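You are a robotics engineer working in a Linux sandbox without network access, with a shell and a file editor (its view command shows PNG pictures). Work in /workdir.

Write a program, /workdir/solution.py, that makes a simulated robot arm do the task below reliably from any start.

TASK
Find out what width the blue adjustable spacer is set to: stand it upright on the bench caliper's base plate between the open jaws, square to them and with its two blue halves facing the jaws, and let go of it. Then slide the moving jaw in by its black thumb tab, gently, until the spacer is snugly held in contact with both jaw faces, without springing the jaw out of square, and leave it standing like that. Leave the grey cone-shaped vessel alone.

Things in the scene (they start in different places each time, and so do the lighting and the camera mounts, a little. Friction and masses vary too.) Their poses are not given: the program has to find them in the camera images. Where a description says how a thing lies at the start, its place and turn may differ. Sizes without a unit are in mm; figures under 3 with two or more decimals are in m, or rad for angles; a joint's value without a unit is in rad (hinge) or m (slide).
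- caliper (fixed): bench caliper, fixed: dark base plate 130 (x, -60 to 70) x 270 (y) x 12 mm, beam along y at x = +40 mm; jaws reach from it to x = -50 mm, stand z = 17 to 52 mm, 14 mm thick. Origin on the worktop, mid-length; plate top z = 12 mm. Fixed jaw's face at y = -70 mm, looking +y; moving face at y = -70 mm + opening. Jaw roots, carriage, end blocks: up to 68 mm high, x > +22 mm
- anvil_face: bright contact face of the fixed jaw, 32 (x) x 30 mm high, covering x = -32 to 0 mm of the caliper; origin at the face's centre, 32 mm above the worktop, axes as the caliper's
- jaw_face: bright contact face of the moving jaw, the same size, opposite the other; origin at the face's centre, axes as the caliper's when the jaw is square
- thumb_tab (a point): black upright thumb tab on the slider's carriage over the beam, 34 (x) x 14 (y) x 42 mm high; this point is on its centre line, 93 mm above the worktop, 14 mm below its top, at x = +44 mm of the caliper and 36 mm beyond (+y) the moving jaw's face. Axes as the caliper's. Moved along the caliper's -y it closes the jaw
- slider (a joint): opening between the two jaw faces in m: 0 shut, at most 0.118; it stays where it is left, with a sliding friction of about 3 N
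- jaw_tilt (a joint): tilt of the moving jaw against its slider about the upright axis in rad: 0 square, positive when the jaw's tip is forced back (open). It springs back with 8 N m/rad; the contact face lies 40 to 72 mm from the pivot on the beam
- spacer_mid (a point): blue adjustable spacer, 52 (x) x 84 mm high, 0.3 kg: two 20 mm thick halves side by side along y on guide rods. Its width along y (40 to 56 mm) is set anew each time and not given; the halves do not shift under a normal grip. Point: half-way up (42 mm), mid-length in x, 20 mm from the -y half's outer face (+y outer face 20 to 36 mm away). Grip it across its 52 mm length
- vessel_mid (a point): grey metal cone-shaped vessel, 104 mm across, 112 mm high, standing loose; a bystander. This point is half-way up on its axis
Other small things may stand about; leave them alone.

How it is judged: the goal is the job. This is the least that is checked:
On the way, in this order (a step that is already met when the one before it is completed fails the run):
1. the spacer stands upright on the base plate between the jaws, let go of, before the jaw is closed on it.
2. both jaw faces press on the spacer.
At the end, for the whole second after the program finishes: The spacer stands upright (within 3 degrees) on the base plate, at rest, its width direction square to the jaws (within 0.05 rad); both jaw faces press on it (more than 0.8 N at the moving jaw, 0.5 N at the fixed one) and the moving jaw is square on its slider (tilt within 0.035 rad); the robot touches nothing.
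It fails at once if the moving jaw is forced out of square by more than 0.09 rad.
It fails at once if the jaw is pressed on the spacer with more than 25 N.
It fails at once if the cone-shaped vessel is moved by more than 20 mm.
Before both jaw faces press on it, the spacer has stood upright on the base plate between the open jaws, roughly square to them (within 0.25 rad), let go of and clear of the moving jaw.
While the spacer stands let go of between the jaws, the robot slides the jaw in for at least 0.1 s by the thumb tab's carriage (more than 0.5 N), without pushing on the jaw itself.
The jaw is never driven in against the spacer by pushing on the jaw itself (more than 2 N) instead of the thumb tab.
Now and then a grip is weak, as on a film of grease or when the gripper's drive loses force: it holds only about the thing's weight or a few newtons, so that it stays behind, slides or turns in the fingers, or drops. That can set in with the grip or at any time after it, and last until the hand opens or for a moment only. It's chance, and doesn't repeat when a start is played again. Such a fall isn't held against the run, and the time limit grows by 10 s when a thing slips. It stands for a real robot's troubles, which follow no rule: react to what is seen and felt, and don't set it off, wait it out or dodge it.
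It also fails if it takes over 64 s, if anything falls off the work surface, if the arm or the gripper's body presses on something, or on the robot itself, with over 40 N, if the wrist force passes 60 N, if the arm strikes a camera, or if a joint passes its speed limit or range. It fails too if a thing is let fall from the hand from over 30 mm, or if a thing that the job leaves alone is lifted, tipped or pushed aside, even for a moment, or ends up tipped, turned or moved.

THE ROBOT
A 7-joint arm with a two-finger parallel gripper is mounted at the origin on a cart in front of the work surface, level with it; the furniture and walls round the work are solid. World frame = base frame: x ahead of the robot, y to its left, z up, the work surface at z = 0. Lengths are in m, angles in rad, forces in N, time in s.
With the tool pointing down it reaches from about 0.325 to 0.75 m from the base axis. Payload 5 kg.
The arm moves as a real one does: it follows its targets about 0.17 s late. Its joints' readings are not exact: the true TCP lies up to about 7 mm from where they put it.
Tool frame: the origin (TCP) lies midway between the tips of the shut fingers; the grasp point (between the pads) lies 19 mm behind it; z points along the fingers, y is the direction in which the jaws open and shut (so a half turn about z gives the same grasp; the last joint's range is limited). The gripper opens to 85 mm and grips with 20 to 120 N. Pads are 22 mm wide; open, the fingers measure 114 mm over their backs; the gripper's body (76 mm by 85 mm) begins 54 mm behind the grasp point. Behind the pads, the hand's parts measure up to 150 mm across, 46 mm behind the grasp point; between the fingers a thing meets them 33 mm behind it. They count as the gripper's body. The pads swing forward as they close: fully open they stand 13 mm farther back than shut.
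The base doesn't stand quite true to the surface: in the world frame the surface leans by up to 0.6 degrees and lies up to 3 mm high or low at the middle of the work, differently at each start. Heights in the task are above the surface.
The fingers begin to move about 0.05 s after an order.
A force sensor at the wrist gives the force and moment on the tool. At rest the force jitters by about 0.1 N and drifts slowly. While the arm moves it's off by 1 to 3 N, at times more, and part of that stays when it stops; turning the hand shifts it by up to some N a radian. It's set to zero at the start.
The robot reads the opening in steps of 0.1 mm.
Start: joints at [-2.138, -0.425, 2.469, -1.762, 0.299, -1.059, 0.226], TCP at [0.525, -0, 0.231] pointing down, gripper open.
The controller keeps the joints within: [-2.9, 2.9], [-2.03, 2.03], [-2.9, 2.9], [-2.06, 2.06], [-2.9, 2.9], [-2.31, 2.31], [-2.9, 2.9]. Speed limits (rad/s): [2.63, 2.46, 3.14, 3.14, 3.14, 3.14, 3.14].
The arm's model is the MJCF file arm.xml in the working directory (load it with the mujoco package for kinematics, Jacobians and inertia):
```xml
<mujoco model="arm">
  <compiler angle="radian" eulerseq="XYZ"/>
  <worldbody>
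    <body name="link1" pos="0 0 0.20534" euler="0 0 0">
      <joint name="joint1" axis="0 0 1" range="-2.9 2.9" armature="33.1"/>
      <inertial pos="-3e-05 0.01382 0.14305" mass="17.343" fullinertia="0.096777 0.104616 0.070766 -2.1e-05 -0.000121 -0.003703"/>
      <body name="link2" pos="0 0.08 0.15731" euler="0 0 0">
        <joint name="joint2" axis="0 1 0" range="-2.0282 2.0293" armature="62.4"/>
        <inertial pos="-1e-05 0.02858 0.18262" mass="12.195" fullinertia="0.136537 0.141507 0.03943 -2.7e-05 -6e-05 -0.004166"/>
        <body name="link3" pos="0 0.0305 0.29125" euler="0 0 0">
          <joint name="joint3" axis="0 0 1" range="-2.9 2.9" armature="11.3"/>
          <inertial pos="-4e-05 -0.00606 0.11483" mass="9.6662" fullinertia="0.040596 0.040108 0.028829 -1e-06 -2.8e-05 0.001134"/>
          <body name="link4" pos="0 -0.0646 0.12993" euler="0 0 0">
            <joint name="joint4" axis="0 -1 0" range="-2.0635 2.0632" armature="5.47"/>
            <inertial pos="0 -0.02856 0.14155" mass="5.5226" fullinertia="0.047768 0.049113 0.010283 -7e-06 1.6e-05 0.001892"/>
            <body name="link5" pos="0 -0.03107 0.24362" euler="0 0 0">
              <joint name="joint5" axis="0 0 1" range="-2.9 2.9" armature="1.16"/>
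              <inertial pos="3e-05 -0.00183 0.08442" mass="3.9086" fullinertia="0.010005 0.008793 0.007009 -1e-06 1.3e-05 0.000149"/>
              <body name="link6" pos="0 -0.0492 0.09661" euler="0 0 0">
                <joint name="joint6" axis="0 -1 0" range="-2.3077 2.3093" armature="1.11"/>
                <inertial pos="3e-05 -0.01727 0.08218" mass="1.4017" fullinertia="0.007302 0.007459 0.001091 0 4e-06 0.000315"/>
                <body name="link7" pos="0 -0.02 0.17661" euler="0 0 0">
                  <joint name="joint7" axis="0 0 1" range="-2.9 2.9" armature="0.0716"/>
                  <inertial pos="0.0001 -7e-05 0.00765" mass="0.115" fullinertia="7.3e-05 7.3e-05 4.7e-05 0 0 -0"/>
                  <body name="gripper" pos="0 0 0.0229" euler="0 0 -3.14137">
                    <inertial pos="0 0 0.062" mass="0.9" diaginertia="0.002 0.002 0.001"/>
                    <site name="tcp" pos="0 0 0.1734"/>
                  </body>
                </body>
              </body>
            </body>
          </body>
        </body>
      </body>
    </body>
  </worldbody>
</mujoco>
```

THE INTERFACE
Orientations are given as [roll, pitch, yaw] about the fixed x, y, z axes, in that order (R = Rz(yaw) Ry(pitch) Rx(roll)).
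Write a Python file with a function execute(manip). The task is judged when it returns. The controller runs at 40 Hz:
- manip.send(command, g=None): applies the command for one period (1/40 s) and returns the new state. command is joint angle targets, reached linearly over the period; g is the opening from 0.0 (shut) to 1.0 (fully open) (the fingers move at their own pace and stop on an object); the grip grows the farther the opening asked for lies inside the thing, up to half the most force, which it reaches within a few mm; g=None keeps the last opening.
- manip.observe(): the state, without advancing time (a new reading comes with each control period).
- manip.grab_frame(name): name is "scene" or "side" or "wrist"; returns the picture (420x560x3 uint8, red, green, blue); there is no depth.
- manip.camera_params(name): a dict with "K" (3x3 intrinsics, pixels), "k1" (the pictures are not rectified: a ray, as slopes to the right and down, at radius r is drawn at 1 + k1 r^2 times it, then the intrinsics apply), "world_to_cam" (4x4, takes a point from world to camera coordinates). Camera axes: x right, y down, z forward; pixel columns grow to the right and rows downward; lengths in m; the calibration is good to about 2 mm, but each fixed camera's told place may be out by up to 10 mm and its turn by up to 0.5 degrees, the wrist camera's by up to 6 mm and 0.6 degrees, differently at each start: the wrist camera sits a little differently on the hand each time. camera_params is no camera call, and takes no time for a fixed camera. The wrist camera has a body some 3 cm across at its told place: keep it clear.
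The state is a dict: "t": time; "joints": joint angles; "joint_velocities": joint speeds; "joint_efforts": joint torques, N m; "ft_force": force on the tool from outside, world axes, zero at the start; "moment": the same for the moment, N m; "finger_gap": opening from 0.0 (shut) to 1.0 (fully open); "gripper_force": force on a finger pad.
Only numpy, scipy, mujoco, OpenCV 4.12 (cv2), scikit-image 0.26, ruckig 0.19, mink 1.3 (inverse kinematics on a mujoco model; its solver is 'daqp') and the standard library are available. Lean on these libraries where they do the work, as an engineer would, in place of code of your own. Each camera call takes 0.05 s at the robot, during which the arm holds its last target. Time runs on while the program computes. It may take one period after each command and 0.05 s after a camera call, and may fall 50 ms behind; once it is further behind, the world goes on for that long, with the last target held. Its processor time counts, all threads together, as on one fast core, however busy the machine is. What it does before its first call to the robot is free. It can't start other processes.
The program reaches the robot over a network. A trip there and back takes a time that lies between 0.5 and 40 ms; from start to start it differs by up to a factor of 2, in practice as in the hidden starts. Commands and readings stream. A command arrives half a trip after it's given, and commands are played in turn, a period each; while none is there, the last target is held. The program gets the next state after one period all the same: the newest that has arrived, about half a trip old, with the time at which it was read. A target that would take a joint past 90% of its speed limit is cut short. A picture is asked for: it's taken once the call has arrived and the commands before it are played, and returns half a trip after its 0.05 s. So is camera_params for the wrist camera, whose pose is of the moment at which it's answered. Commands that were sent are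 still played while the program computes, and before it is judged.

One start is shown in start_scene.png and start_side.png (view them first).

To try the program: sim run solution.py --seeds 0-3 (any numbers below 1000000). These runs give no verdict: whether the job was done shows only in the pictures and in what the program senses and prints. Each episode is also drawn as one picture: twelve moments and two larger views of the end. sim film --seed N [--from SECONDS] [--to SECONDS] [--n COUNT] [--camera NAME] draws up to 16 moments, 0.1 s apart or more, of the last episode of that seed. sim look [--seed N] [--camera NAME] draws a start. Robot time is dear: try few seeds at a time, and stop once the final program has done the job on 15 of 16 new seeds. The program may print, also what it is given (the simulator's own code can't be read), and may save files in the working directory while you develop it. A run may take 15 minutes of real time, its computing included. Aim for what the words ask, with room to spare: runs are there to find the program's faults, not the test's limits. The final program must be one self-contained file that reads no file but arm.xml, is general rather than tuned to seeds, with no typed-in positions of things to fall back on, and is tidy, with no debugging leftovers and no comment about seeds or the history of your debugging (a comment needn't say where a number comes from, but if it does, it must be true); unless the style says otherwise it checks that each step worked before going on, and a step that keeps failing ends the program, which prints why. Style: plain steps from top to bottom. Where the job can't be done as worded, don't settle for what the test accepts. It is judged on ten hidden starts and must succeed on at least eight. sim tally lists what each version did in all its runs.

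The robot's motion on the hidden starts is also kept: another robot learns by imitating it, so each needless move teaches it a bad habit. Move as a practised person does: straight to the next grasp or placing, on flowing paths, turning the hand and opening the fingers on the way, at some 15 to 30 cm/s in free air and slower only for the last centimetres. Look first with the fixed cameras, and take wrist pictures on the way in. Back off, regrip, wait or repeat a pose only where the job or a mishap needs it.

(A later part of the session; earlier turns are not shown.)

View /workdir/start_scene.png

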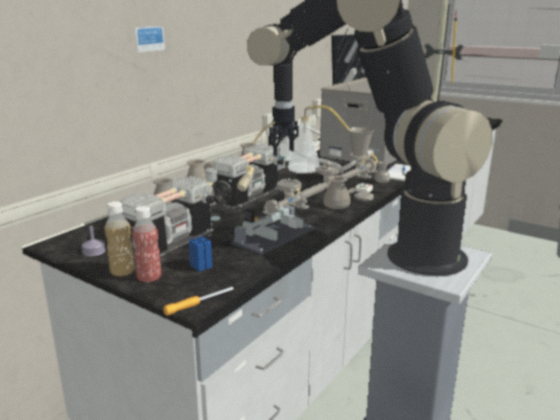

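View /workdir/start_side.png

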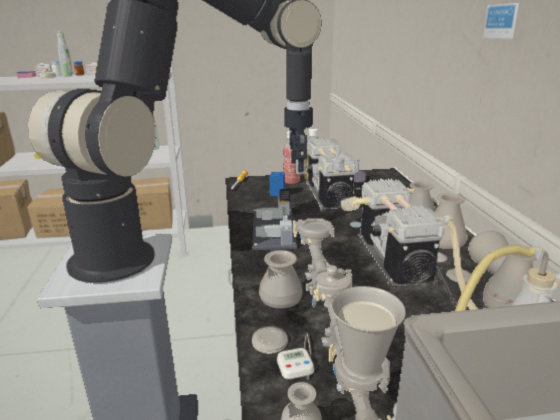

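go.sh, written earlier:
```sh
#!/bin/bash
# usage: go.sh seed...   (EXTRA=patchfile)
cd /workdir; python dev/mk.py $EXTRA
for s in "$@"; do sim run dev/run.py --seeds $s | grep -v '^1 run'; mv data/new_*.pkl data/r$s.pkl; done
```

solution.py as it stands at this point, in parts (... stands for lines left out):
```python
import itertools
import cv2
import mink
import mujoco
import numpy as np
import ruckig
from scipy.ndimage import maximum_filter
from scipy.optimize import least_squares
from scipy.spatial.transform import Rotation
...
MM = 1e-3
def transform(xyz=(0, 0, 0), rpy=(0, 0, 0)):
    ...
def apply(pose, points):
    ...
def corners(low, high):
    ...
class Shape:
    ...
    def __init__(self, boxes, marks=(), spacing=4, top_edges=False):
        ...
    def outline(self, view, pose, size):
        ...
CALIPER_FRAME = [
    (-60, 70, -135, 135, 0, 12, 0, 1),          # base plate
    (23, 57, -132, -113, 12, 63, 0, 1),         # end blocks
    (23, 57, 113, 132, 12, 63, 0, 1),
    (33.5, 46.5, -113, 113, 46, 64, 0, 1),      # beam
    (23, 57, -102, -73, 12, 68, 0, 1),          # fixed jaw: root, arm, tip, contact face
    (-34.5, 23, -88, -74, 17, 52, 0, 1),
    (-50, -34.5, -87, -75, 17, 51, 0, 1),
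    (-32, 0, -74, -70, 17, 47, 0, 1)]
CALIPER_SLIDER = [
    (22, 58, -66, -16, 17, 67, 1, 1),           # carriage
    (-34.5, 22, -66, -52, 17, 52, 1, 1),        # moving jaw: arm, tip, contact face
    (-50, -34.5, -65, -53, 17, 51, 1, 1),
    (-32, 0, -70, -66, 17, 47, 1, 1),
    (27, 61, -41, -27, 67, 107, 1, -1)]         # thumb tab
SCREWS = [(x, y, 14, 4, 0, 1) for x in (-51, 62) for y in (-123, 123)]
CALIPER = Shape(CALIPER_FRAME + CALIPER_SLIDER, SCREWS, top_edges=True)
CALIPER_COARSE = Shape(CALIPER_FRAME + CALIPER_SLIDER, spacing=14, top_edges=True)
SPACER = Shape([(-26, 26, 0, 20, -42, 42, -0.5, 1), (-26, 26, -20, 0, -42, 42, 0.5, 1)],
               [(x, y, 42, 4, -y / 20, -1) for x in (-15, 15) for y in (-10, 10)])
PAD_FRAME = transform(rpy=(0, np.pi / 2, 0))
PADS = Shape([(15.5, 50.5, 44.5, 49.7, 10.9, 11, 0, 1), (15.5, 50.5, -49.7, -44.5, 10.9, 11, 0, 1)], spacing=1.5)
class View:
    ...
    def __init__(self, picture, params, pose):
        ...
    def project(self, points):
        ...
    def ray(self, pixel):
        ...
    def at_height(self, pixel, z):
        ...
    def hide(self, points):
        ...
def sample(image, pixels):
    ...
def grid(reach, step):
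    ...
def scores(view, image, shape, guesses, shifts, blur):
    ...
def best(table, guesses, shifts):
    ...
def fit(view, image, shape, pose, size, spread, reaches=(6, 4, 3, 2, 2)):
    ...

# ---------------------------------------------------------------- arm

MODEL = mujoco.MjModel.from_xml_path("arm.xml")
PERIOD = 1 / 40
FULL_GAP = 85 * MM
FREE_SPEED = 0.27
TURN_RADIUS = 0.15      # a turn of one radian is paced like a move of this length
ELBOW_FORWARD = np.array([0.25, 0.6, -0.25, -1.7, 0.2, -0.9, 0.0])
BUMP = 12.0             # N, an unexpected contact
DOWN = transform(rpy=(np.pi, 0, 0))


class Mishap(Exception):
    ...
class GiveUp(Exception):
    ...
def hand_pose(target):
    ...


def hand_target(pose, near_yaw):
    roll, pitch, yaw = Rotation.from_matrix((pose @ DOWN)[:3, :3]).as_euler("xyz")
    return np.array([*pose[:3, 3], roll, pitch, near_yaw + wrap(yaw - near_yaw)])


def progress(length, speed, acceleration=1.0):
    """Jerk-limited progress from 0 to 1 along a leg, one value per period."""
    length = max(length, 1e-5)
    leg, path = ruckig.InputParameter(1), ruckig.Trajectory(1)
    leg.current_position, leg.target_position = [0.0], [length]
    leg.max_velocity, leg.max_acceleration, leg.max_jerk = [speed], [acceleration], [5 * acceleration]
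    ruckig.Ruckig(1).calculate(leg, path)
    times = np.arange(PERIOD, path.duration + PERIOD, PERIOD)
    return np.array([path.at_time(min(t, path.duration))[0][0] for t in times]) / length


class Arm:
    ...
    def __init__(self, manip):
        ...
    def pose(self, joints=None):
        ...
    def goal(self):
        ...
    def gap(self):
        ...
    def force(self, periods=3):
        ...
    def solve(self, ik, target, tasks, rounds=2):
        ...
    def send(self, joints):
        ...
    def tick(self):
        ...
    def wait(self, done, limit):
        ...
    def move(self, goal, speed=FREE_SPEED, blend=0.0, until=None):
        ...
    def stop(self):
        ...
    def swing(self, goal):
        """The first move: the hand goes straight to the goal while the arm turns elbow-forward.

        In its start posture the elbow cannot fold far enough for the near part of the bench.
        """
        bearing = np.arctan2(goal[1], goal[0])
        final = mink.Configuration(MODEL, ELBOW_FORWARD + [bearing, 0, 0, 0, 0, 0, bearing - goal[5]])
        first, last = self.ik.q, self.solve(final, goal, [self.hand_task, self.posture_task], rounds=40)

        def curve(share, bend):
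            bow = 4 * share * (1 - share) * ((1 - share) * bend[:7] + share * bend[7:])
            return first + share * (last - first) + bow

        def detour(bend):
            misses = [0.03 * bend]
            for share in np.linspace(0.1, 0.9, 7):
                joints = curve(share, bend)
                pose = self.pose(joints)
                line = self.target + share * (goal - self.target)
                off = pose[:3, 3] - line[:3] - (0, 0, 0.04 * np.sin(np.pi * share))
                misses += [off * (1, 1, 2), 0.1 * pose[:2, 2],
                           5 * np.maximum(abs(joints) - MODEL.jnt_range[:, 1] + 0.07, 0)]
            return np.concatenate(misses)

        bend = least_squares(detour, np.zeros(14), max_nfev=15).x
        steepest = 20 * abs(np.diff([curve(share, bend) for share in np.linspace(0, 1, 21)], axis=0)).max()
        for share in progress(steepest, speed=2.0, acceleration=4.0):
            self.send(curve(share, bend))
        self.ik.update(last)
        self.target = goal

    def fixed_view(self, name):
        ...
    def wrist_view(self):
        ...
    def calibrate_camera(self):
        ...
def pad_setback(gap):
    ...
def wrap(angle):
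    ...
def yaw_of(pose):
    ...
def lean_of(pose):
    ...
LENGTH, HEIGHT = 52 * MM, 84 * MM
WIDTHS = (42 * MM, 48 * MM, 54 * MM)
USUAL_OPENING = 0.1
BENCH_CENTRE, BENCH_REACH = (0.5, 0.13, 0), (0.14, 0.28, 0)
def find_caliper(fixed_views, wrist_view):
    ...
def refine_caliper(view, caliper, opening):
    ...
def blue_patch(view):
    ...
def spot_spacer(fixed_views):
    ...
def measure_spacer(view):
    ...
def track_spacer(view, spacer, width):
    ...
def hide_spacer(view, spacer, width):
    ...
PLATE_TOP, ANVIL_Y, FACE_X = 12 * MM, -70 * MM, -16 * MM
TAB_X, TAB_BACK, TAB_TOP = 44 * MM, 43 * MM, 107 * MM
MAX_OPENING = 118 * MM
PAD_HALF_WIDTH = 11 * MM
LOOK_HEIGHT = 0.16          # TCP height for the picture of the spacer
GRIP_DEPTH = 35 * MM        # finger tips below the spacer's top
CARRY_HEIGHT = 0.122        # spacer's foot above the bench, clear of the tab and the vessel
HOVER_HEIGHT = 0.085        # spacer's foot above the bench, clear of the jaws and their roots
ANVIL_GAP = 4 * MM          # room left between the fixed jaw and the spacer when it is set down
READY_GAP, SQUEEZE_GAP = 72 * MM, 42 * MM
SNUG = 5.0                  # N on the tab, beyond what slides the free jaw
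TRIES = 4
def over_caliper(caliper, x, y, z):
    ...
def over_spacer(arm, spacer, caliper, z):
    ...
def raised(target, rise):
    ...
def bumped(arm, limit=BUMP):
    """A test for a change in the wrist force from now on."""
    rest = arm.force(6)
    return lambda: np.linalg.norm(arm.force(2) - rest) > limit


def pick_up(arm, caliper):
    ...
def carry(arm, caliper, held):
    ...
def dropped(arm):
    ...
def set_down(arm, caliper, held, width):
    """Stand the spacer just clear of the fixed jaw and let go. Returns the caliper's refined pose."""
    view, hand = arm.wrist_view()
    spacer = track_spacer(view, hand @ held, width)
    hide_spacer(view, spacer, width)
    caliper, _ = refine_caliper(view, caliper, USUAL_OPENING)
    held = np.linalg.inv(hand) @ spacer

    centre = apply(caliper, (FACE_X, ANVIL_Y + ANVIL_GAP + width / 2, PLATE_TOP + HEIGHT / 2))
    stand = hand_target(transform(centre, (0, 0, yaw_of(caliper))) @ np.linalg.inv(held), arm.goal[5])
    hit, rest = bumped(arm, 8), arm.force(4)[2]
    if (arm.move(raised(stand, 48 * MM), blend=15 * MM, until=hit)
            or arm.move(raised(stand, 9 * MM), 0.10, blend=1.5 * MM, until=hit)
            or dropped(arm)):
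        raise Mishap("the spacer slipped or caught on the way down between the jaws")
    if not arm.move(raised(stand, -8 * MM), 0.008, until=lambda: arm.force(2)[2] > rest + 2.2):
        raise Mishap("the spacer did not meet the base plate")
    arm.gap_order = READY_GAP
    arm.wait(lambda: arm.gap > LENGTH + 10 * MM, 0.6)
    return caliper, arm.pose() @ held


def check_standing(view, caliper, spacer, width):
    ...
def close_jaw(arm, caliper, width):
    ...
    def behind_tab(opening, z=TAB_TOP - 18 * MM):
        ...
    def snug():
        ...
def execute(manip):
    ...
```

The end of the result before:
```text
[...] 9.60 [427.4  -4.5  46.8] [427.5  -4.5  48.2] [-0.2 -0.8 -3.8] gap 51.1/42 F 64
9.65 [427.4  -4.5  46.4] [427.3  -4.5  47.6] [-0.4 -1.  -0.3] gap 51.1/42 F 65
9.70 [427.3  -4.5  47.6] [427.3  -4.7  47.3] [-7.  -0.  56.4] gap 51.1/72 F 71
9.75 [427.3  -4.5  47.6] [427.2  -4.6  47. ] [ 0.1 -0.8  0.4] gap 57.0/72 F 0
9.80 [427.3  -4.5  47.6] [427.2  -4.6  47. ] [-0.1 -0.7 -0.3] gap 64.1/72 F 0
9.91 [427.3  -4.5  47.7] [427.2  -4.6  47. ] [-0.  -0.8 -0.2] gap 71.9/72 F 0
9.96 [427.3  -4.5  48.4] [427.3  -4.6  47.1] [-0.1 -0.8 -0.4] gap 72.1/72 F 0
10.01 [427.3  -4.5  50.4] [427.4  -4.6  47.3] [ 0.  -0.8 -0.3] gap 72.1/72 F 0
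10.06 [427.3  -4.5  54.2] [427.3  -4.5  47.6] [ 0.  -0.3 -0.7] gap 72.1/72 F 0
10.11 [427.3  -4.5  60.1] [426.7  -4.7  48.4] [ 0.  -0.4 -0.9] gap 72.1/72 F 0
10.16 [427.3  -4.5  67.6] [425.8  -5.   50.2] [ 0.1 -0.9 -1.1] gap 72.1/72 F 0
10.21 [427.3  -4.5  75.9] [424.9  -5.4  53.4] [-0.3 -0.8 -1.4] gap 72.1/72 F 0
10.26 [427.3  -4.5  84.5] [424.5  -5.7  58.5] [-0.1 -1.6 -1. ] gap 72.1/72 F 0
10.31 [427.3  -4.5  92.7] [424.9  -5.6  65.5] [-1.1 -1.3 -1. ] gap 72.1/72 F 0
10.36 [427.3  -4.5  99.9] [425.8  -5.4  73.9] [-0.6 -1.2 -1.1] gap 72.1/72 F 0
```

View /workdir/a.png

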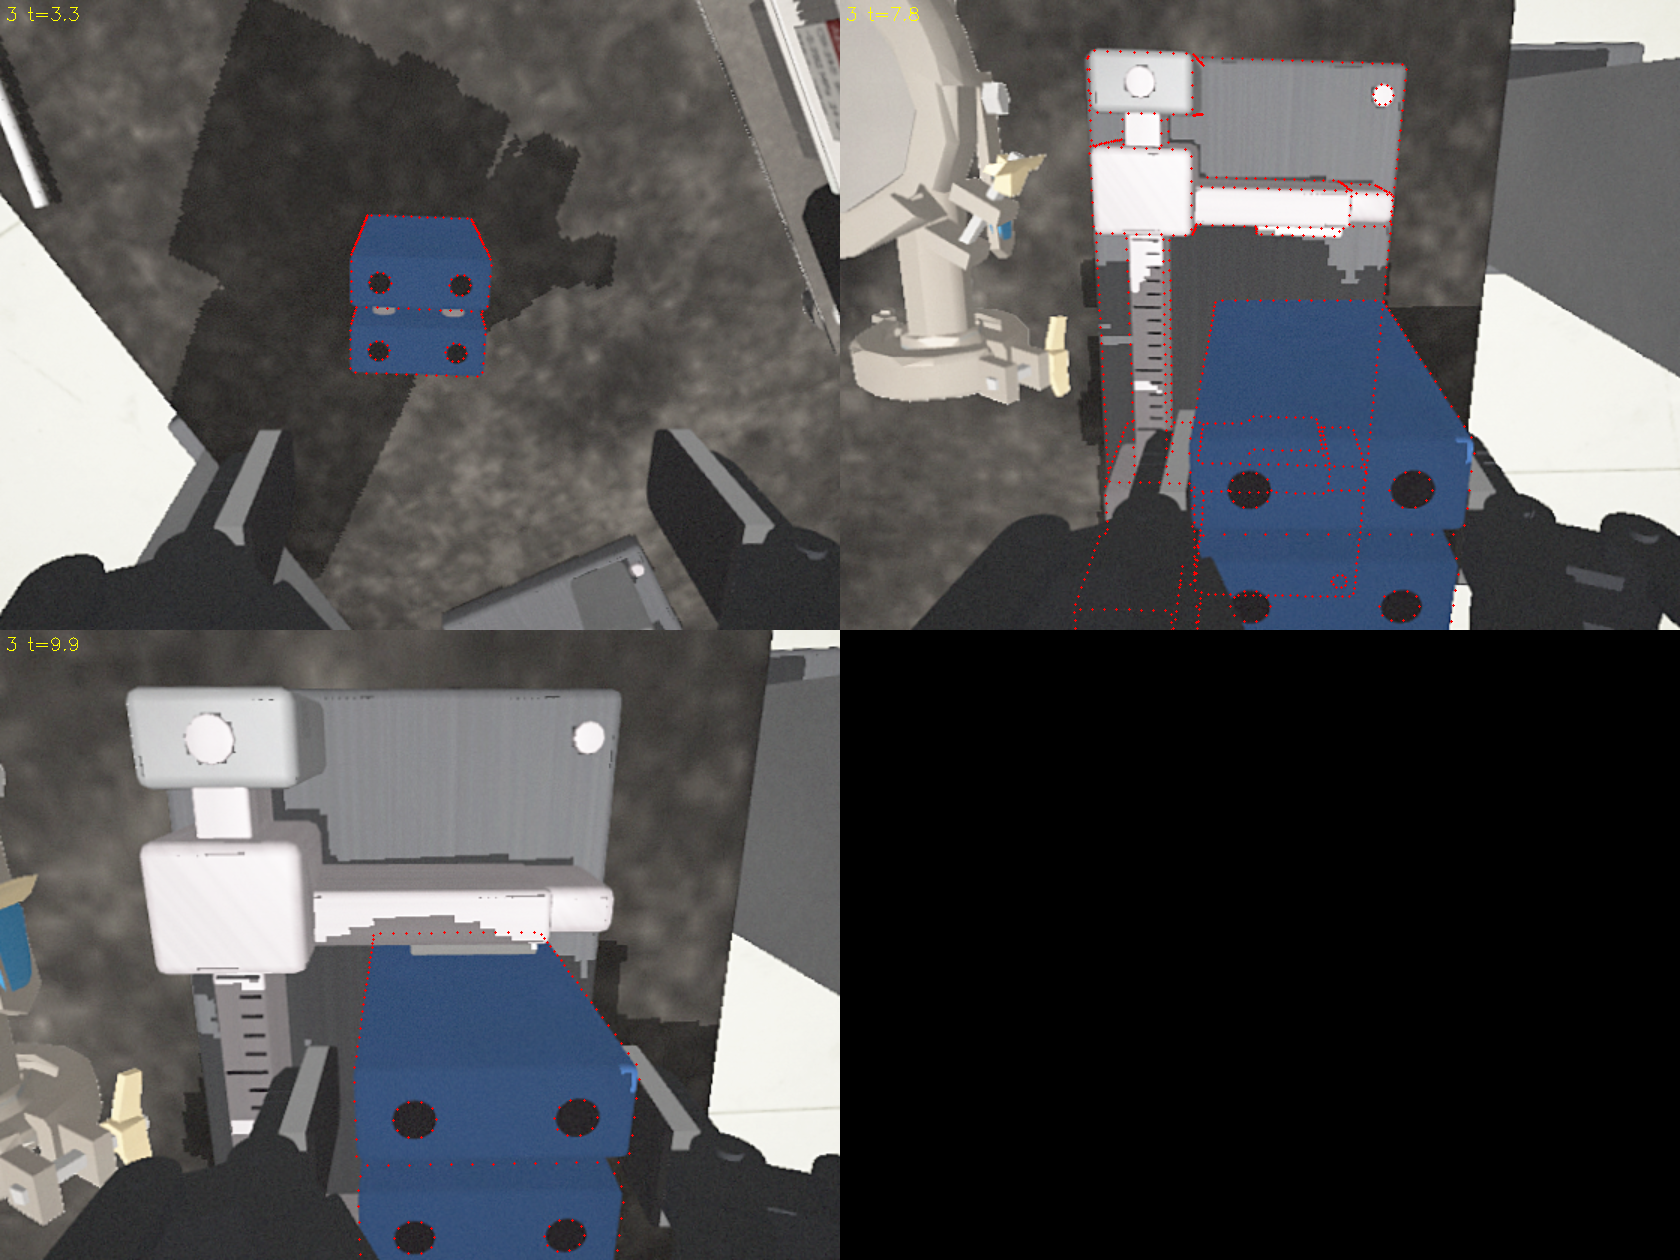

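```bash
cd /workdir; python dev/show.py 3 10.3 12 1; python dev/show.py 3 9.58 9.8 1;  python dev/show.py 3 4.75 4.9 1; sim film --seed 3 --from 10.2 --to 11.6 --n 8 --camera wrist
```

```text
10.31 [427.3  -4.5  92.7] [424.9  -5.6  65.5] [-1.1 -1.3 -1. ] gap 72.1/72 F 0
10.33 [427.3  -4.5  96.4] [425.3  -5.5  69.6] [-0.8 -1.6 -0.7] gap 72.1/72 F 0
10.36 [427.3  -4.5  99.9] [425.8  -5.4  73.9] [-0.6 -1.2 -1.1] gap 72.1/72 F 0
10.38 [427.3  -4.5 102.9] [426.4  -5.2  78.4] [-0.2  0.  -1. ] gap 72.1/0 F 0
9.60 [427.4  -4.5  46.8] [427.5  -4.5  48.2] [-0.2 -0.8 -3.8] gap 51.1/42 F 64
9.62 [427.4  -4.5  46.6] [427.4  -4.5  47.8] [-0.1 -0.7 -3.8] gap 51.1/42 F 64
9.65 [427.4  -4.5  46.4] [427.3  -4.5  47.6] [-0.4 -1.  -0.3] gap 51.1/42 F 65
9.68 [427.3  -4.5  47.6] [427.3  -4.6  47.4] [-5.1 -2.3 29.1] gap 51.1/72 F 68
9.70 [427.3  -4.5  47.6] [427.3  -4.7  47.3] [-7.  -0.  56.4] gap 51.1/72 F 71
9.72 [427.3  -4.5  47.6] [427.1  -4.6  47. ] [-1.6 -0.7 -1.7] gap 53.4/72 F 0
9.75 [427.3  -4.5  47.6] [427.2  -4.6  47. ] [ 0.1 -0.8  0.4] gap 57.0/72 F 0
9.78 [427.3  -4.5  47.6] [427.2  -4.6  47. ] [-0.4 -0.8 -0.3] gap 60.5/72 F 0
9.80 [427.3  -4.5  47.6] [427.2  -4.6  47. ] [-0.1 -0.7 -0.3] gap 64.1/72 F 0
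4.77 [488.3 377.6  37.1] [487.2 376.3  35.2] [-1.   0.1 -0.9] gap 59.1/42 F 0
4.79 [488.3 377.6  37.1] [487.5 376.6  35.6] [-0.5 -0.  -0.7] gap 55.5/42 F 0
4.82 [488.3 377.6  37.1] [487.8 376.9  36.1] [-1.3  0.7  3.8] gap 51.7/42 F 4
4.84 [488.3 377.6  37.1] [488.  377.2  36.7] [-0.7  1.6 -4.3] gap 51.1/42 F 64
4.87 [488.3 377.6  37.1] [488.2 377.5  37.3] [-0.3  0.5 -3.8] gap 51.1/42 F 64
4.89 [488.3 377.6  37.1] [488.4 377.8  37.9] [-0.5  0.7 -4. ] gap 51.1/42 F 64
picture: /workdir/pics/part_1_3.png
```

```bash
cd /workdir; python - <<'E'
s=open('solution.py').read()
a=s.index('def progress(');b=s.index('class Arm')
s=s[:a]+'''def progress(length, speed):
    """Jerk-limited progress from 0 to 1 along a leg, one value per period."""
    length = max(length, 1e-5)
    speed = min(speed, length / (RAMP + 0.1))
    leg, path = ruckig.InputParameter(1), ruckig.Trajectory(1)
    leg.current_position, leg.target_position = [0.0], [length]
    leg.max_velocity, leg.max_acceleration, leg.max_jerk = [speed], [speed / RAMP], [speed / RAMP / 0.1]
    ruckig.Ruckig(1).calculate(leg, path)
    times = np.arange(PERIOD, path.duration + PERIOD, PERIOD)
    return np.array([path.at_time(min(t, path.duration))[0][0] for t in times]) / length


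'''+s[b:]
s=s.replace("speed=2.0, acceleration=4.0","speed=2.0").replace("TURN_RADIUS = 0.15 ","RAMP = 0.55             # s to reach speed: one period of the arm's sway, which then cancels\nTURN_RADIUS = 0.15 ")
s=s.replace("    rest = arm.force(6)\n","    rest = np.median(arm.forces[-7:], axis=0)\n")
s=s.replace("raised(stand, 9 * MM), 0.10, blend=1.5 * MM","raised(stand, 8 * MM), 0.10, blend=1.5 * MM").replace("raised(stand, -8 * MM), 0.008","raised(stand, -8 * MM), 0.004")
open('solution.py','w').write(s)
E
cat > dev/x1.py <<'E'
def _extra(rec):
    f=globals()['carry']
    def c(arm,*a):
        for g in np.arange(46,53.1,.5):
            arm.gap_order=g*MM;arm.wait(lambda:False,.15);print(g,round(arm.gap*1000,1),round(arm.state['gripper_force'],1),end='; ')
        arm.gap_order=SQUEEZE_GAP;arm.wait(lambda:False,.2)
        return f(arm,*a)
    globals()['carry']=c
E
EXTRA=dev/x1.py dev/go.sh 0; python dev/show.py 0; python dev/show.py 0 10 30 3
```

View /workdir/a.png

```text
seed 0: ran (9.94 s, 0.94 s of it while the program computed)
  peaks (forces smoothed over 0.04 s; joint_speed as a share of its limit): {'wrist_N': 35.89, 'joint_speed': 0.63}
  printed:
    46.0 50.9 63.3; 46.5 51.5 21.7; 47.0 51.1 58.3; 47.5 50.9 62.8; 48.0 51.6 10.0; 48.5 51.1 57.9; 49.0 51.1 57.9; 49.5 51.1 57.9; 50.0 51.1 57.9; 50.5 51.1 57.9; 51.0 51.2 46.7; 51.5 51.5 15.8; 52.0 52.0 0.2; 52.5 52.5 0.0; 53.0 53.0 0.0; ~^^^^^
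      File "/workdir/dev/run.py", line 674, in execute
        carry(arm, caliper, held)
        ~~~~~^^^^^^^^^^^^^^^^^^^^
      File "/workdir/dev/run.py", line 724, in c
        return f(arm,*a)
      File "/workdir/dev/run.py", line 707, in g
        t=rec.m.observe()['t'];r=f(*a,**k)
                                 ~^^^^^^^^
      File "/workdir/dev/run.py", line 592, in carry
        raise Mishap("the spacer slipped out of the hand" if dropped(arm) else "the spacer met something")
    program.Mishap: the spacer met something
seed 0 drawn, picture: /workdir/pics/film_17_0.png
      fit PADS 0.89;
find_caliper    0.33-1.05 [454.5 240.5 0.0|0.000 0.000 -0.320]
spot_spacer     1.05-1.11 [377.5 -210.1 40.8|0.000 0.000 0.698]      fit SPACER 0.96;      fit SPACER 0.97;      fit SPACER 0.96;      fit SPACER 0.96;
measure_spacer  3.59-3.64 [390.8 -206.9 36.5|0.004 -0.009 0.628] 0.0535
pick_up         3.38-6.12 [-0.4 0.0 2.9|-3.141 -0.001 -1.571] 0.0535
```

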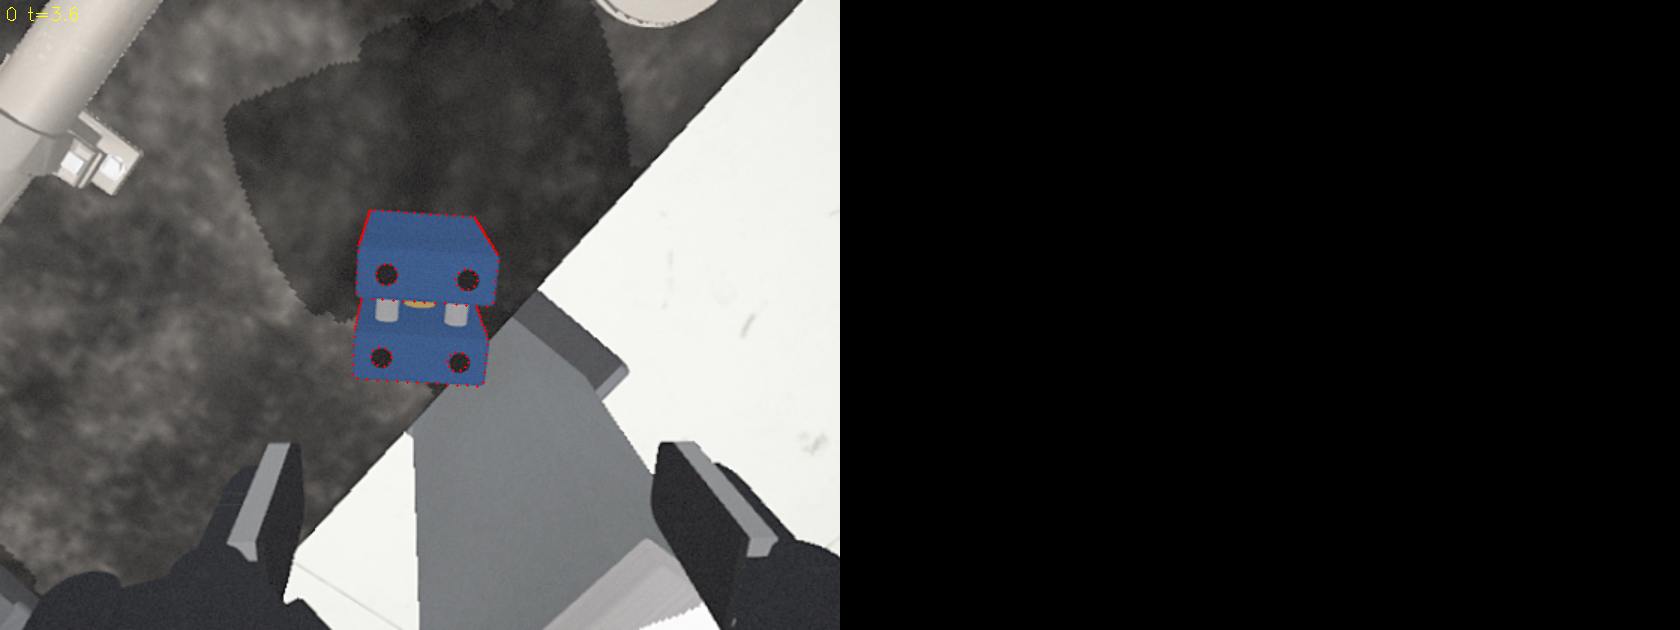

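```bash
cd /workdir; python dev/show.py 0 5.5 9.5 1
```

```text
5.52 [ 390.8 -206.9   43.1] [ 390.2 -206.5   49.9] [ 1.  -1.4  0.2] gap 72.1/72 F 0
5.54 [ 390.8 -206.9   42.2] [ 390.2 -206.6   48.4] [ 1.3 -1.  -0.1] gap 72.1/72 F 0
5.57 [ 390.8 -206.9   41.5] [ 390.1 -206.6   47.1] [ 1.  -1.2 -0. ] gap 72.1/72 F 0
5.59 [ 390.8 -206.9   40.8] [ 390.1 -206.6   46. ] [ 0.7 -0.7 -0. ] gap 72.1/72 F 0
5.62 [ 390.8 -206.9   40.3] [ 390.1 -206.7   44.9] [ 0.9 -0.7 -0.1] gap 72.1/72 F 0
5.64 [ 390.8 -206.9   39.8] [ 390.1 -206.7   44. ] [ 0.8 -0.9 -0.3] gap 72.1/72 F 0
5.67 [ 390.8 -206.9   39.4] [ 390.2 -206.8   43.1] [ 1.7 -0.9  0.1] gap 72.1/72 F 0
5.69 [ 390.8 -206.9   39.1] [ 390.3 -206.8   42.4] [ 1.3 -1.1  0.1] gap 72.1/72 F 0
5.72 [ 390.8 -206.9   38.9] [ 390.4 -206.8   41.7] [ 1.6 -1.4 -0.1] gap 72.1/72 F 0
5.74 [ 390.8 -206.9   38.7] [ 390.5 -206.8   41.2] [ 1.6 -1.2  0.2] gap 72.1/72 F 0
5.77 [ 390.8 -206.9   38.7] [ 390.6 -206.9   40.7] [ 1.5 -1.  -0.1] gap 72.1/72 F 0
5.79 [ 390.8 -206.9   38.6] [ 390.7 -206.9   40.3] [ 1.4 -1.1  0. ] gap 72.1/72 F 0
5.82 [ 390.8 -206.9   38.6] [ 390.8 -206.9   40. ] [ 1.3 -0.8 -0.1] gap 72.1/72 F 0
5.84 [ 390.8 -206.9   38.6] [ 390.8 -206.9   39.8] [ 1.5 -0.9 -0.3] gap 72.1/72 F 0
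5.87 [ 390.8 -206.9   38.6] [ 390.9 -206.9   39.6] [ 1.4 -0.8 -0. ] gap 72.1/42 F 0
5.89 [ 390.8 -206.9   38.6] [ 390.9 -206.9   39.4] [ 1.4 -0.9 -0.1] gap 72.1/42 F 0
5.92 [ 390.8 -206.9   38.6] [ 391.  -206.9   39.3] [ 1.5 -1.  -0.3] gap 69.6/42 F 0
5.94 [ 390.8 -206.9   38.6] [ 391.  -206.9   39.3] [ 1.5 -0.9 -0.3] gap 66.3/42 F 0
5.97 [ 390.8 -206.9   38.6] [ 391.1 -206.9   39.2] [ 1.5 -1.  -0. ] gap 62.7/42 F 0
5.99 [ 390.8 -206.9   38.6] [ 391.1 -206.9   39.2] [ 1.5 -0.7 -0.2] gap 59.1/42 F 0
6.02 [ 390.8 -206.9   38.6] [ 391.1 -207.    39.2] [-4.5 -4.8  5.4] gap 55.5/42 F 2
6.04 [ 390.8 -206.9   38.6] [ 391.1 -206.9   39.2] [-0.8 -2.1  3.9] gap 51.7/42 F 2
6.07 [ 390.8 -206.9   38.6] [ 391.2 -207.    39.3] [-0.8  7.7 42.8] gap 51.1/42 F 57
6.09 [ 390.8 -206.9   38.6] [ 391.2 -207.    39.4] [ 0.2  8.2 33. ] gap 51.1/42 F 56
6.12 [ 390.8 -206.9   38.6] [ 391.2 -207.    39.4] [-0.7  6.7 30.5] gap 51.1/42 F 57
6.14 [ 390.8 -206.9   38.6] [ 391.2 -207.    39.4] [-1.5  5.7 28.2] gap 51.1/46 F 57
6.17 [ 390.8 -206.9   38.6] [ 391.2 -207.    39.4] [-1.7  5.7 27.8] gap 51.1/46 F 57
6.19 [ 390.8 -206.9   38.6] [ 391.2 -207.    39.4] [-1.5  5.6 27.5] gap 51.1/46 F 57
6.22 [ 390.8 -206.9   38.6] [ 391.2 -207.    39.4] [-1.6  5.6 27.7] gap 51.1/46 F 57
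6.24 [ 390.8 -206.9   38.6] [ 391.2 -207.    39.3] [ 1.7 -0.1  4.1] gap 50.9/46 F 64
6.27 [ 390.8 -206.9   38.6] [ 391.3 -207.1   39.4] [ 0.7 -0.2  1.1] gap 50.9/46 F 63
6.29 [ 390.8 -206.9   38.6] [ 391.3 -207.    39.3] [0.8 0.3 3.1] gap 50.9/46 F 63
6.32 [ 390.8 -206.9   38.6] [ 391.3 -207.1   39.3] [ 1.6 -0.4 -1.8] gap 51.3/46 F 34
6.34 [ 390.8 -206.9   38.6] [ 391.3 -207.1   39.3] [ 1.5 -0.4 -1.6] gap 51.4/46 F 26
6.37 [ 390.8 -206.9   38.6] [ 391.3 -207.1   39.3] [ 1.6 -0.3 -0.2] gap 51.4/46 F 23
6.39 [ 390.8 -206.9   38.6] [ 391.3 -207.1   39.3] [ 1.5 -0.7  0.9] gap 51.5/46 F 22
6.42 [ 390.8 -206.9   38.6] [ 391.2 -207.1   39.2] [ 1.4 -0.8  1.4] gap 51.5/46 F 22
6.44 [ 390.8 -206.9   38.6] [ 391.2 -207.1   39.2] [ 1.7 -0.7  1.4] gap 51.5/47 F 22
6.47 [ 390.8 -206.9   38.6] [ 391.2 -207.1   39.1] [ 1.9 -0.6  1.5] gap 51.5/47 F 22
6.49 [ 390.8 -206.9   38.6] [ 391.2 -207.1   39.2] [-0.9  0.6 23.5] gap 51.1/47 F 58
6.52 [ 390.8 -206.9   38.6] [ 391.2 -207.1   39.1] [-0.2  1.2 29. ] gap 51.1/47 F 59
6.54 [ 390.8 -206.9   38.6] [ 391.2 -207.1   39.1] [ 0.   1.6 28.2] gap 51.1/47 F 58
6.57 [ 390.8 -206.9   38.6] [ 391.2 -207.1   39.1] [ 0.1  1.6 27.3] gap 51.1/47 F 58
6.59 [ 390.8 -206.9   38.6] [ 391.2 -207.1   39.1] [ 0.2  1.8 27.4] gap 51.1/48 F 58
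6.62 [ 390.8 -206.9   38.6] [ 391.2 -207.1   39.1] [ 0.2  1.8 27.5] gap 51.1/48 F 58
6.64 [ 390.8 -206.9   38.6] [ 391.2 -207.1   39.1] [ 0.2  1.7 27.6] gap 51.1/48 F 58
6.67 [ 390.8 -206.9   38.6] [ 391.2 -207.1   39.1] [ 0.1  1.6 27.5] gap 51.1/48 F 58
6.69 [ 390.8 -206.9   38.6] [ 391.1 -207.1   39.1] [ 2.4 -0.7  4.1] gap 50.9/48 F 63
6.72 [ 390.8 -206.9   38.6] [ 391.1 -207.1   39.1] [ 2.  -0.3  1.3] gap 50.9/48 F 63
6.74 [ 390.8 -206.9   38.6] [ 391.1 -207.1   39.1] [ 2.3 -0.2  4.5] gap 50.9/48 F 63
6.77 [ 390.8 -206.9   38.6] [ 391.1 -207.1   39. ] [ 1.7 -0.6 -1.6] gap 51.4/48 F 27
6.79 [ 390.8 -206.9   38.6] [ 391.1 -207.1   39. ] [ 1.8 -0.7 -0.8] gap 51.5/48 F 15
6.82 [ 390.8 -206.9   38.6] [ 391.  -207.1   39. ] [ 1.8 -0.8  0.2] gap 51.6/48 F 11
6.84 [ 390.8 -206.9   38.6] [ 391.  -207.1   38.9] [ 1.8 -0.8  0.4] gap 51.6/48 F 10
6.87 [ 390.8 -206.9   38.6] [ 391.  -207.1   38.9] [ 1.9 -0.6  0.5] gap 51.6/48 F 10
6.89 [ 390.8 -206.9   38.6] [ 391.  -207.1   38.8] [ 2.1 -0.6  0.6] gap 51.6/48 F 10
6.92 [ 390.8 -206.9   38.6] [ 390.9 -207.1   38.8] [ 2.1 -0.4  0.5] gap 51.6/48 F 10
6.94 [ 390.8 -206.9   38.6] [ 391.  -207.1   38.9] [-1.7  1.1 27. ] gap 51.1/48 F 57
6.97 [ 390.8 -206.9   38.6] [ 390.9 -207.1   38.9] [-1.8  0.9 33.1] gap 51.1/48 F 58
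6.99 [ 390.8 -206.9   38.6] [ 390.9 -207.1   38.9] [-1.7  1.1 32.7] gap 51.1/48 F 58
7.02 [ 390.8 -206.9   38.6] [ 390.9 -207.1   38.9] [-1.6  1.4 31.7] gap 51.1/48 F 58
7.04 [ 390.8 -206.9   38.6] [ 390.9 -207.1   38.9] [-1.5  1.6 31.8] gap 51.1/49 F 58
7.07 [ 390.8 -206.9   38.6] [ 390.9 -207.1   38.9] [-1.5  1.5 31.8] gap 51.1/49 F 58
7.09 [ 390.8 -206.9   38.6] [ 390.9 -207.1   38.9] [-1.6  1.6 31.8] gap 51.1/49 F 58
7.12 [ 390.8 -206.9   38.6] [ 390.9 -207.1   38.9] [-1.5  1.5 31.8] gap 51.1/49 F 58
7.14 [ 390.8 -206.9   38.6] [ 390.9 -207.1   38.9] [-1.5  1.5 31.9] gap 51.1/49 F 58
7.17 [ 390.8 -206.9   38.6] [ 390.9 -207.1   38.9] [-1.5  1.6 31.8] gap 51.1/49 F 58
7.19 [ 390.8 -206.9   38.6] [ 390.9 -207.1   38.9] [-1.4  1.6 31.9] gap 51.1/50 F 58
7.22 [ 390.8 -206.9   38.6] [ 390.9 -207.1   38.9] [-1.6  1.5 31.8] gap 51.1/50 F 58
7.24 [ 390.8 -206.9   38.6] [ 390.9 -207.1   38.9] [-1.4  1.6 31.8] gap 51.1/50 F 58
7.27 [ 390.8 -206.9   38.6] [ 390.9 -207.1   38.9] [-1.6  1.6 31.8] gap 51.1/50 F 58
7.29 [ 390.8 -206.9   38.6] [ 390.9 -207.1   38.9] [-1.6  1.7 31.8] gap 51.1/50 F 58
7.32 [ 390.8 -206.9   38.6] [ 390.9 -207.1   38.9] [-1.5  1.5 31.8] gap 51.1/50 F 58
7.34 [ 390.8 -206.9   38.6] [ 390.9 -207.1   38.9] [-1.5  1.5 31.8] gap 51.1/50 F 58
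7.37 [ 390.8 -206.9   38.6] [ 390.9 -207.1   38.9] [-1.5  1.6 31.8] gap 51.1/50 F 58
7.39 [ 390.8 -206.9   38.6] [ 390.9 -207.1   38.9] [-1.5  1.5 31.8] gap 51.1/50 F 58
7.42 [ 390.8 -206.9   38.6] [ 390.9 -207.1   38.9] [-1.6  1.6 31.7] gap 51.1/50 F 58
7.44 [ 390.8 -206.9   38.6] [ 390.9 -207.1   38.9] [-1.6  1.6 31.8] gap 51.1/50 F 58
7.47 [ 390.8 -206.9   38.6] [ 390.9 -207.1   38.9] [-1.5  1.5 31.8] gap 51.1/50 F 58
7.49 [ 390.8 -206.9   38.6] [ 390.9 -207.1   38.9] [-1.5  1.6 31.8] gap 51.1/50 F 58
7.52 [ 390.8 -206.9   38.6] [ 390.9 -207.1   38.9] [-1.5  1.5 31.8] gap 51.1/50 F 58
7.54 [ 390.8 -206.9   38.6] [ 390.9 -207.1   38.9] [-1.4  1.7 31.9] gap 51.1/50 F 58
7.57 [ 390.8 -206.9   38.6] [ 390.9 -207.1   38.9] [-1.5  1.5 31.9] gap 51.1/50 F 58
7.59 [ 390.8 -206.9   38.6] [ 390.9 -207.1   38.9] [-1.5  1.5 31.8] gap 51.1/50 F 58
7.62 [ 390.8 -206.9   38.6] [ 390.9 -207.1   38.9] [-1.5  1.6 31.9] gap 51.1/50 F 58
7.64 [ 390.8 -206.9   38.6] [ 390.9 -207.1   38.9] [-1.4  1.6 31.8] gap 51.1/51 F 58
7.67 [ 390.8 -206.9   38.6] [ 390.9 -207.1   38.9] [-1.5  1.6 31.7] gap 51.1/51 F 58
7.69 [ 390.8 -206.9   38.6] [ 390.9 -207.1   38.8] [-0.5  1.2 25.8] gap 51.2/51 F 48
7.72 [ 390.8 -206.9   38.6] [ 390.9 -207.1   38.8] [-0.3  1.2 24.3] gap 51.2/51 F 47
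7.74 [ 390.8 -206.9   38.6] [ 390.9 -207.1   38.8] [-0.4  1.1 24.1] gap 51.2/51 F 47
7.77 [ 390.8 -206.9   38.6] [ 390.9 -207.1   38.8] [-0.3  1.1 24.1] gap 51.2/51 F 47
7.79 [ 390.8 -206.9   38.6] [ 390.9 -207.1   38.8] [-0.3  1.1 24. ] gap 51.2/51 F 47
7.82 [ 390.8 -206.9   38.6] [ 390.9 -207.1   38.8] [-0.4  1.2 24.1] gap 51.2/51 F 47
7.84 [ 390.8 -206.9   38.6] [ 390.9 -207.1   38.8] [2.2 0.6 8.2] gap 51.5/51 F 20
7.87 [ 390.8 -206.9   38.6] [ 390.9 -207.1   38.8] [2.6 0.6 4.3] gap 51.5/51 F 16
7.89 [ 390.8 -206.9   38.6] [ 390.9 -207.1   38.8] [2.7 0.7 3.9] gap 51.5/51 F 16
7.92 [ 390.8 -206.9   38.6] [ 390.9 -207.1   38.8] [2.6 0.8 4.1] gap 51.5/51 F 16
7.94 [ 390.8 -206.9   38.6] [ 390.9 -207.1   38.8] [2.7 0.7 4.1] gap 51.5/52 F 16
7.97 [ 390.8 -206.9   38.6] [ 390.9 -207.1   38.8] [2.6 0.6 4. ] gap 51.5/52 F 16
7.99 [ 390.8 -206.9   38.6] [ 390.9 -207.1   38.8] [ 0.6 -1.2 -0.9] gap 52.0/52 F 0
8.02 [ 390.8 -206.9   38.6] [ 390.8 -207.1   38.8] [ 1.  -1.1 -0.6] gap 52.0/52 F 0
8.04 [ 390.8 -206.9   38.6] [ 390.8 -207.1   38.7] [ 1.  -1.  -0.6] gap 52.0/52 F 0
8.07 [ 390.8 -206.9   38.6] [ 390.8 -207.1   38.7] [ 1.1 -1.  -0.3] gap 52.0/52 F 0
8.09 [ 390.8 -206.9   38.6] [ 390.8 -207.1   38.7] [ 1.3 -0.7  0. ] gap 52.0/52 F 0
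8.12 [ 390.8 -206.9   38.6] [ 390.8 -207.1   38.7] [ 1.3 -0.6 -0.1] gap 52.0/52 F 0
8.14 [ 390.8 -206.9   38.6] [ 390.7 -207.1   38.7] [ 1.3 -0.6 -0. ] gap 52.4/52 F 0
8.17 [ 390.8 -206.9   38.6] [ 390.7 -207.1   38.7] [ 1.3 -0.6 -0.2] gap 52.5/52 F 0
8.19 [ 390.8 -206.9   38.6] [ 390.7 -207.1   38.6] [ 1.4 -0.6 -0. ] gap 52.5/52 F 0
8.22 [ 390.8 -206.9   38.6] [ 390.7 -207.1   38.6] [ 1.3 -0.6 -0.1] gap 52.5/52 F 0
8.24 [ 390.8 -206.9   38.6] [ 390.7 -207.1   38.6] [ 1.3 -0.6 -0. ] gap 52.5/53 F 0
8.27 [ 390.8 -206.9   38.6] [ 390.7 -207.1   38.6] [ 1.3 -0.6 -0.1] gap 52.5/53 F 0
8.29 [ 390.8 -206.9   38.6] [ 390.7 -207.1   38.6] [ 1.3 -0.6 -0.1] gap 52.9/53 F 0
8.32 [ 390.8 -206.9   38.6] [ 390.7 -207.1   38.6] [ 1.3 -0.6 -0.1] gap 53.0/53 F 0
8.34 [ 390.8 -206.9   38.6] [ 390.7 -207.1   38.6] [ 1.2 -0.7  0.1] gap 53.0/53 F 0
8.37 [ 390.8 -206.9   38.6] [ 390.7 -207.    38.6] [ 1.3 -0.8 -0.2] gap 53.0/53 F 0
8.39 [ 390.8 -206.9   38.6] [ 390.8 -207.    38.6] [ 1.2 -0.8 -0.1] gap 53.0/42 F 0
8.42 [ 390.8 -206.9   38.6] [ 390.8 -207.    38.6] [ 1.3 -0.7 -0. ] gap 53.0/42 F 0
8.44 [ 390.8 -206.9   38.6] [ 390.8 -207.    38.7] [-4.6  3.2 55.4] gap 51.2/42 F 53
8.47 [ 390.8 -206.9   38.6] [ 390.8 -207.    38.7] [-5.2  2.5 50.4] gap 51.1/42 F 56
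8.49 [ 390.8 -206.9   38.6] [ 390.8 -207.    38.7] [-5.5  1.9 37.9] gap 51.1/42 F 55
8.52 [ 390.8 -206.9   38.6] [ 390.8 -207.    38.8] [-5.8  1.7 33.2] gap 51.1/42 F 56
8.54 [ 390.8 -206.9   38.6] [ 390.8 -207.    38.8] [-6.   1.4 31.2] gap 51.1/42 F 56
8.57 [ 390.8 -206.9   38.6] [ 390.8 -207.    38.8] [-6.1  1.4 31. ] gap 51.1/42 F 57
8.59 [ 390.8 -206.9   38.6] [ 390.8 -207.    38.8] [-6.1  1.3 30.8] gap 51.1/42 F 57
8.62 [ 390.8 -206.9   38.7] [ 390.8 -207.    38.8] [-6.2  1.2 30.9] gap 51.1/42 F 57
8.64 [ 390.8 -206.9   38.9] [ 390.9 -207.    38.7] [ 1.2 -1.5  8. ] gap 50.9/42 F 63
```

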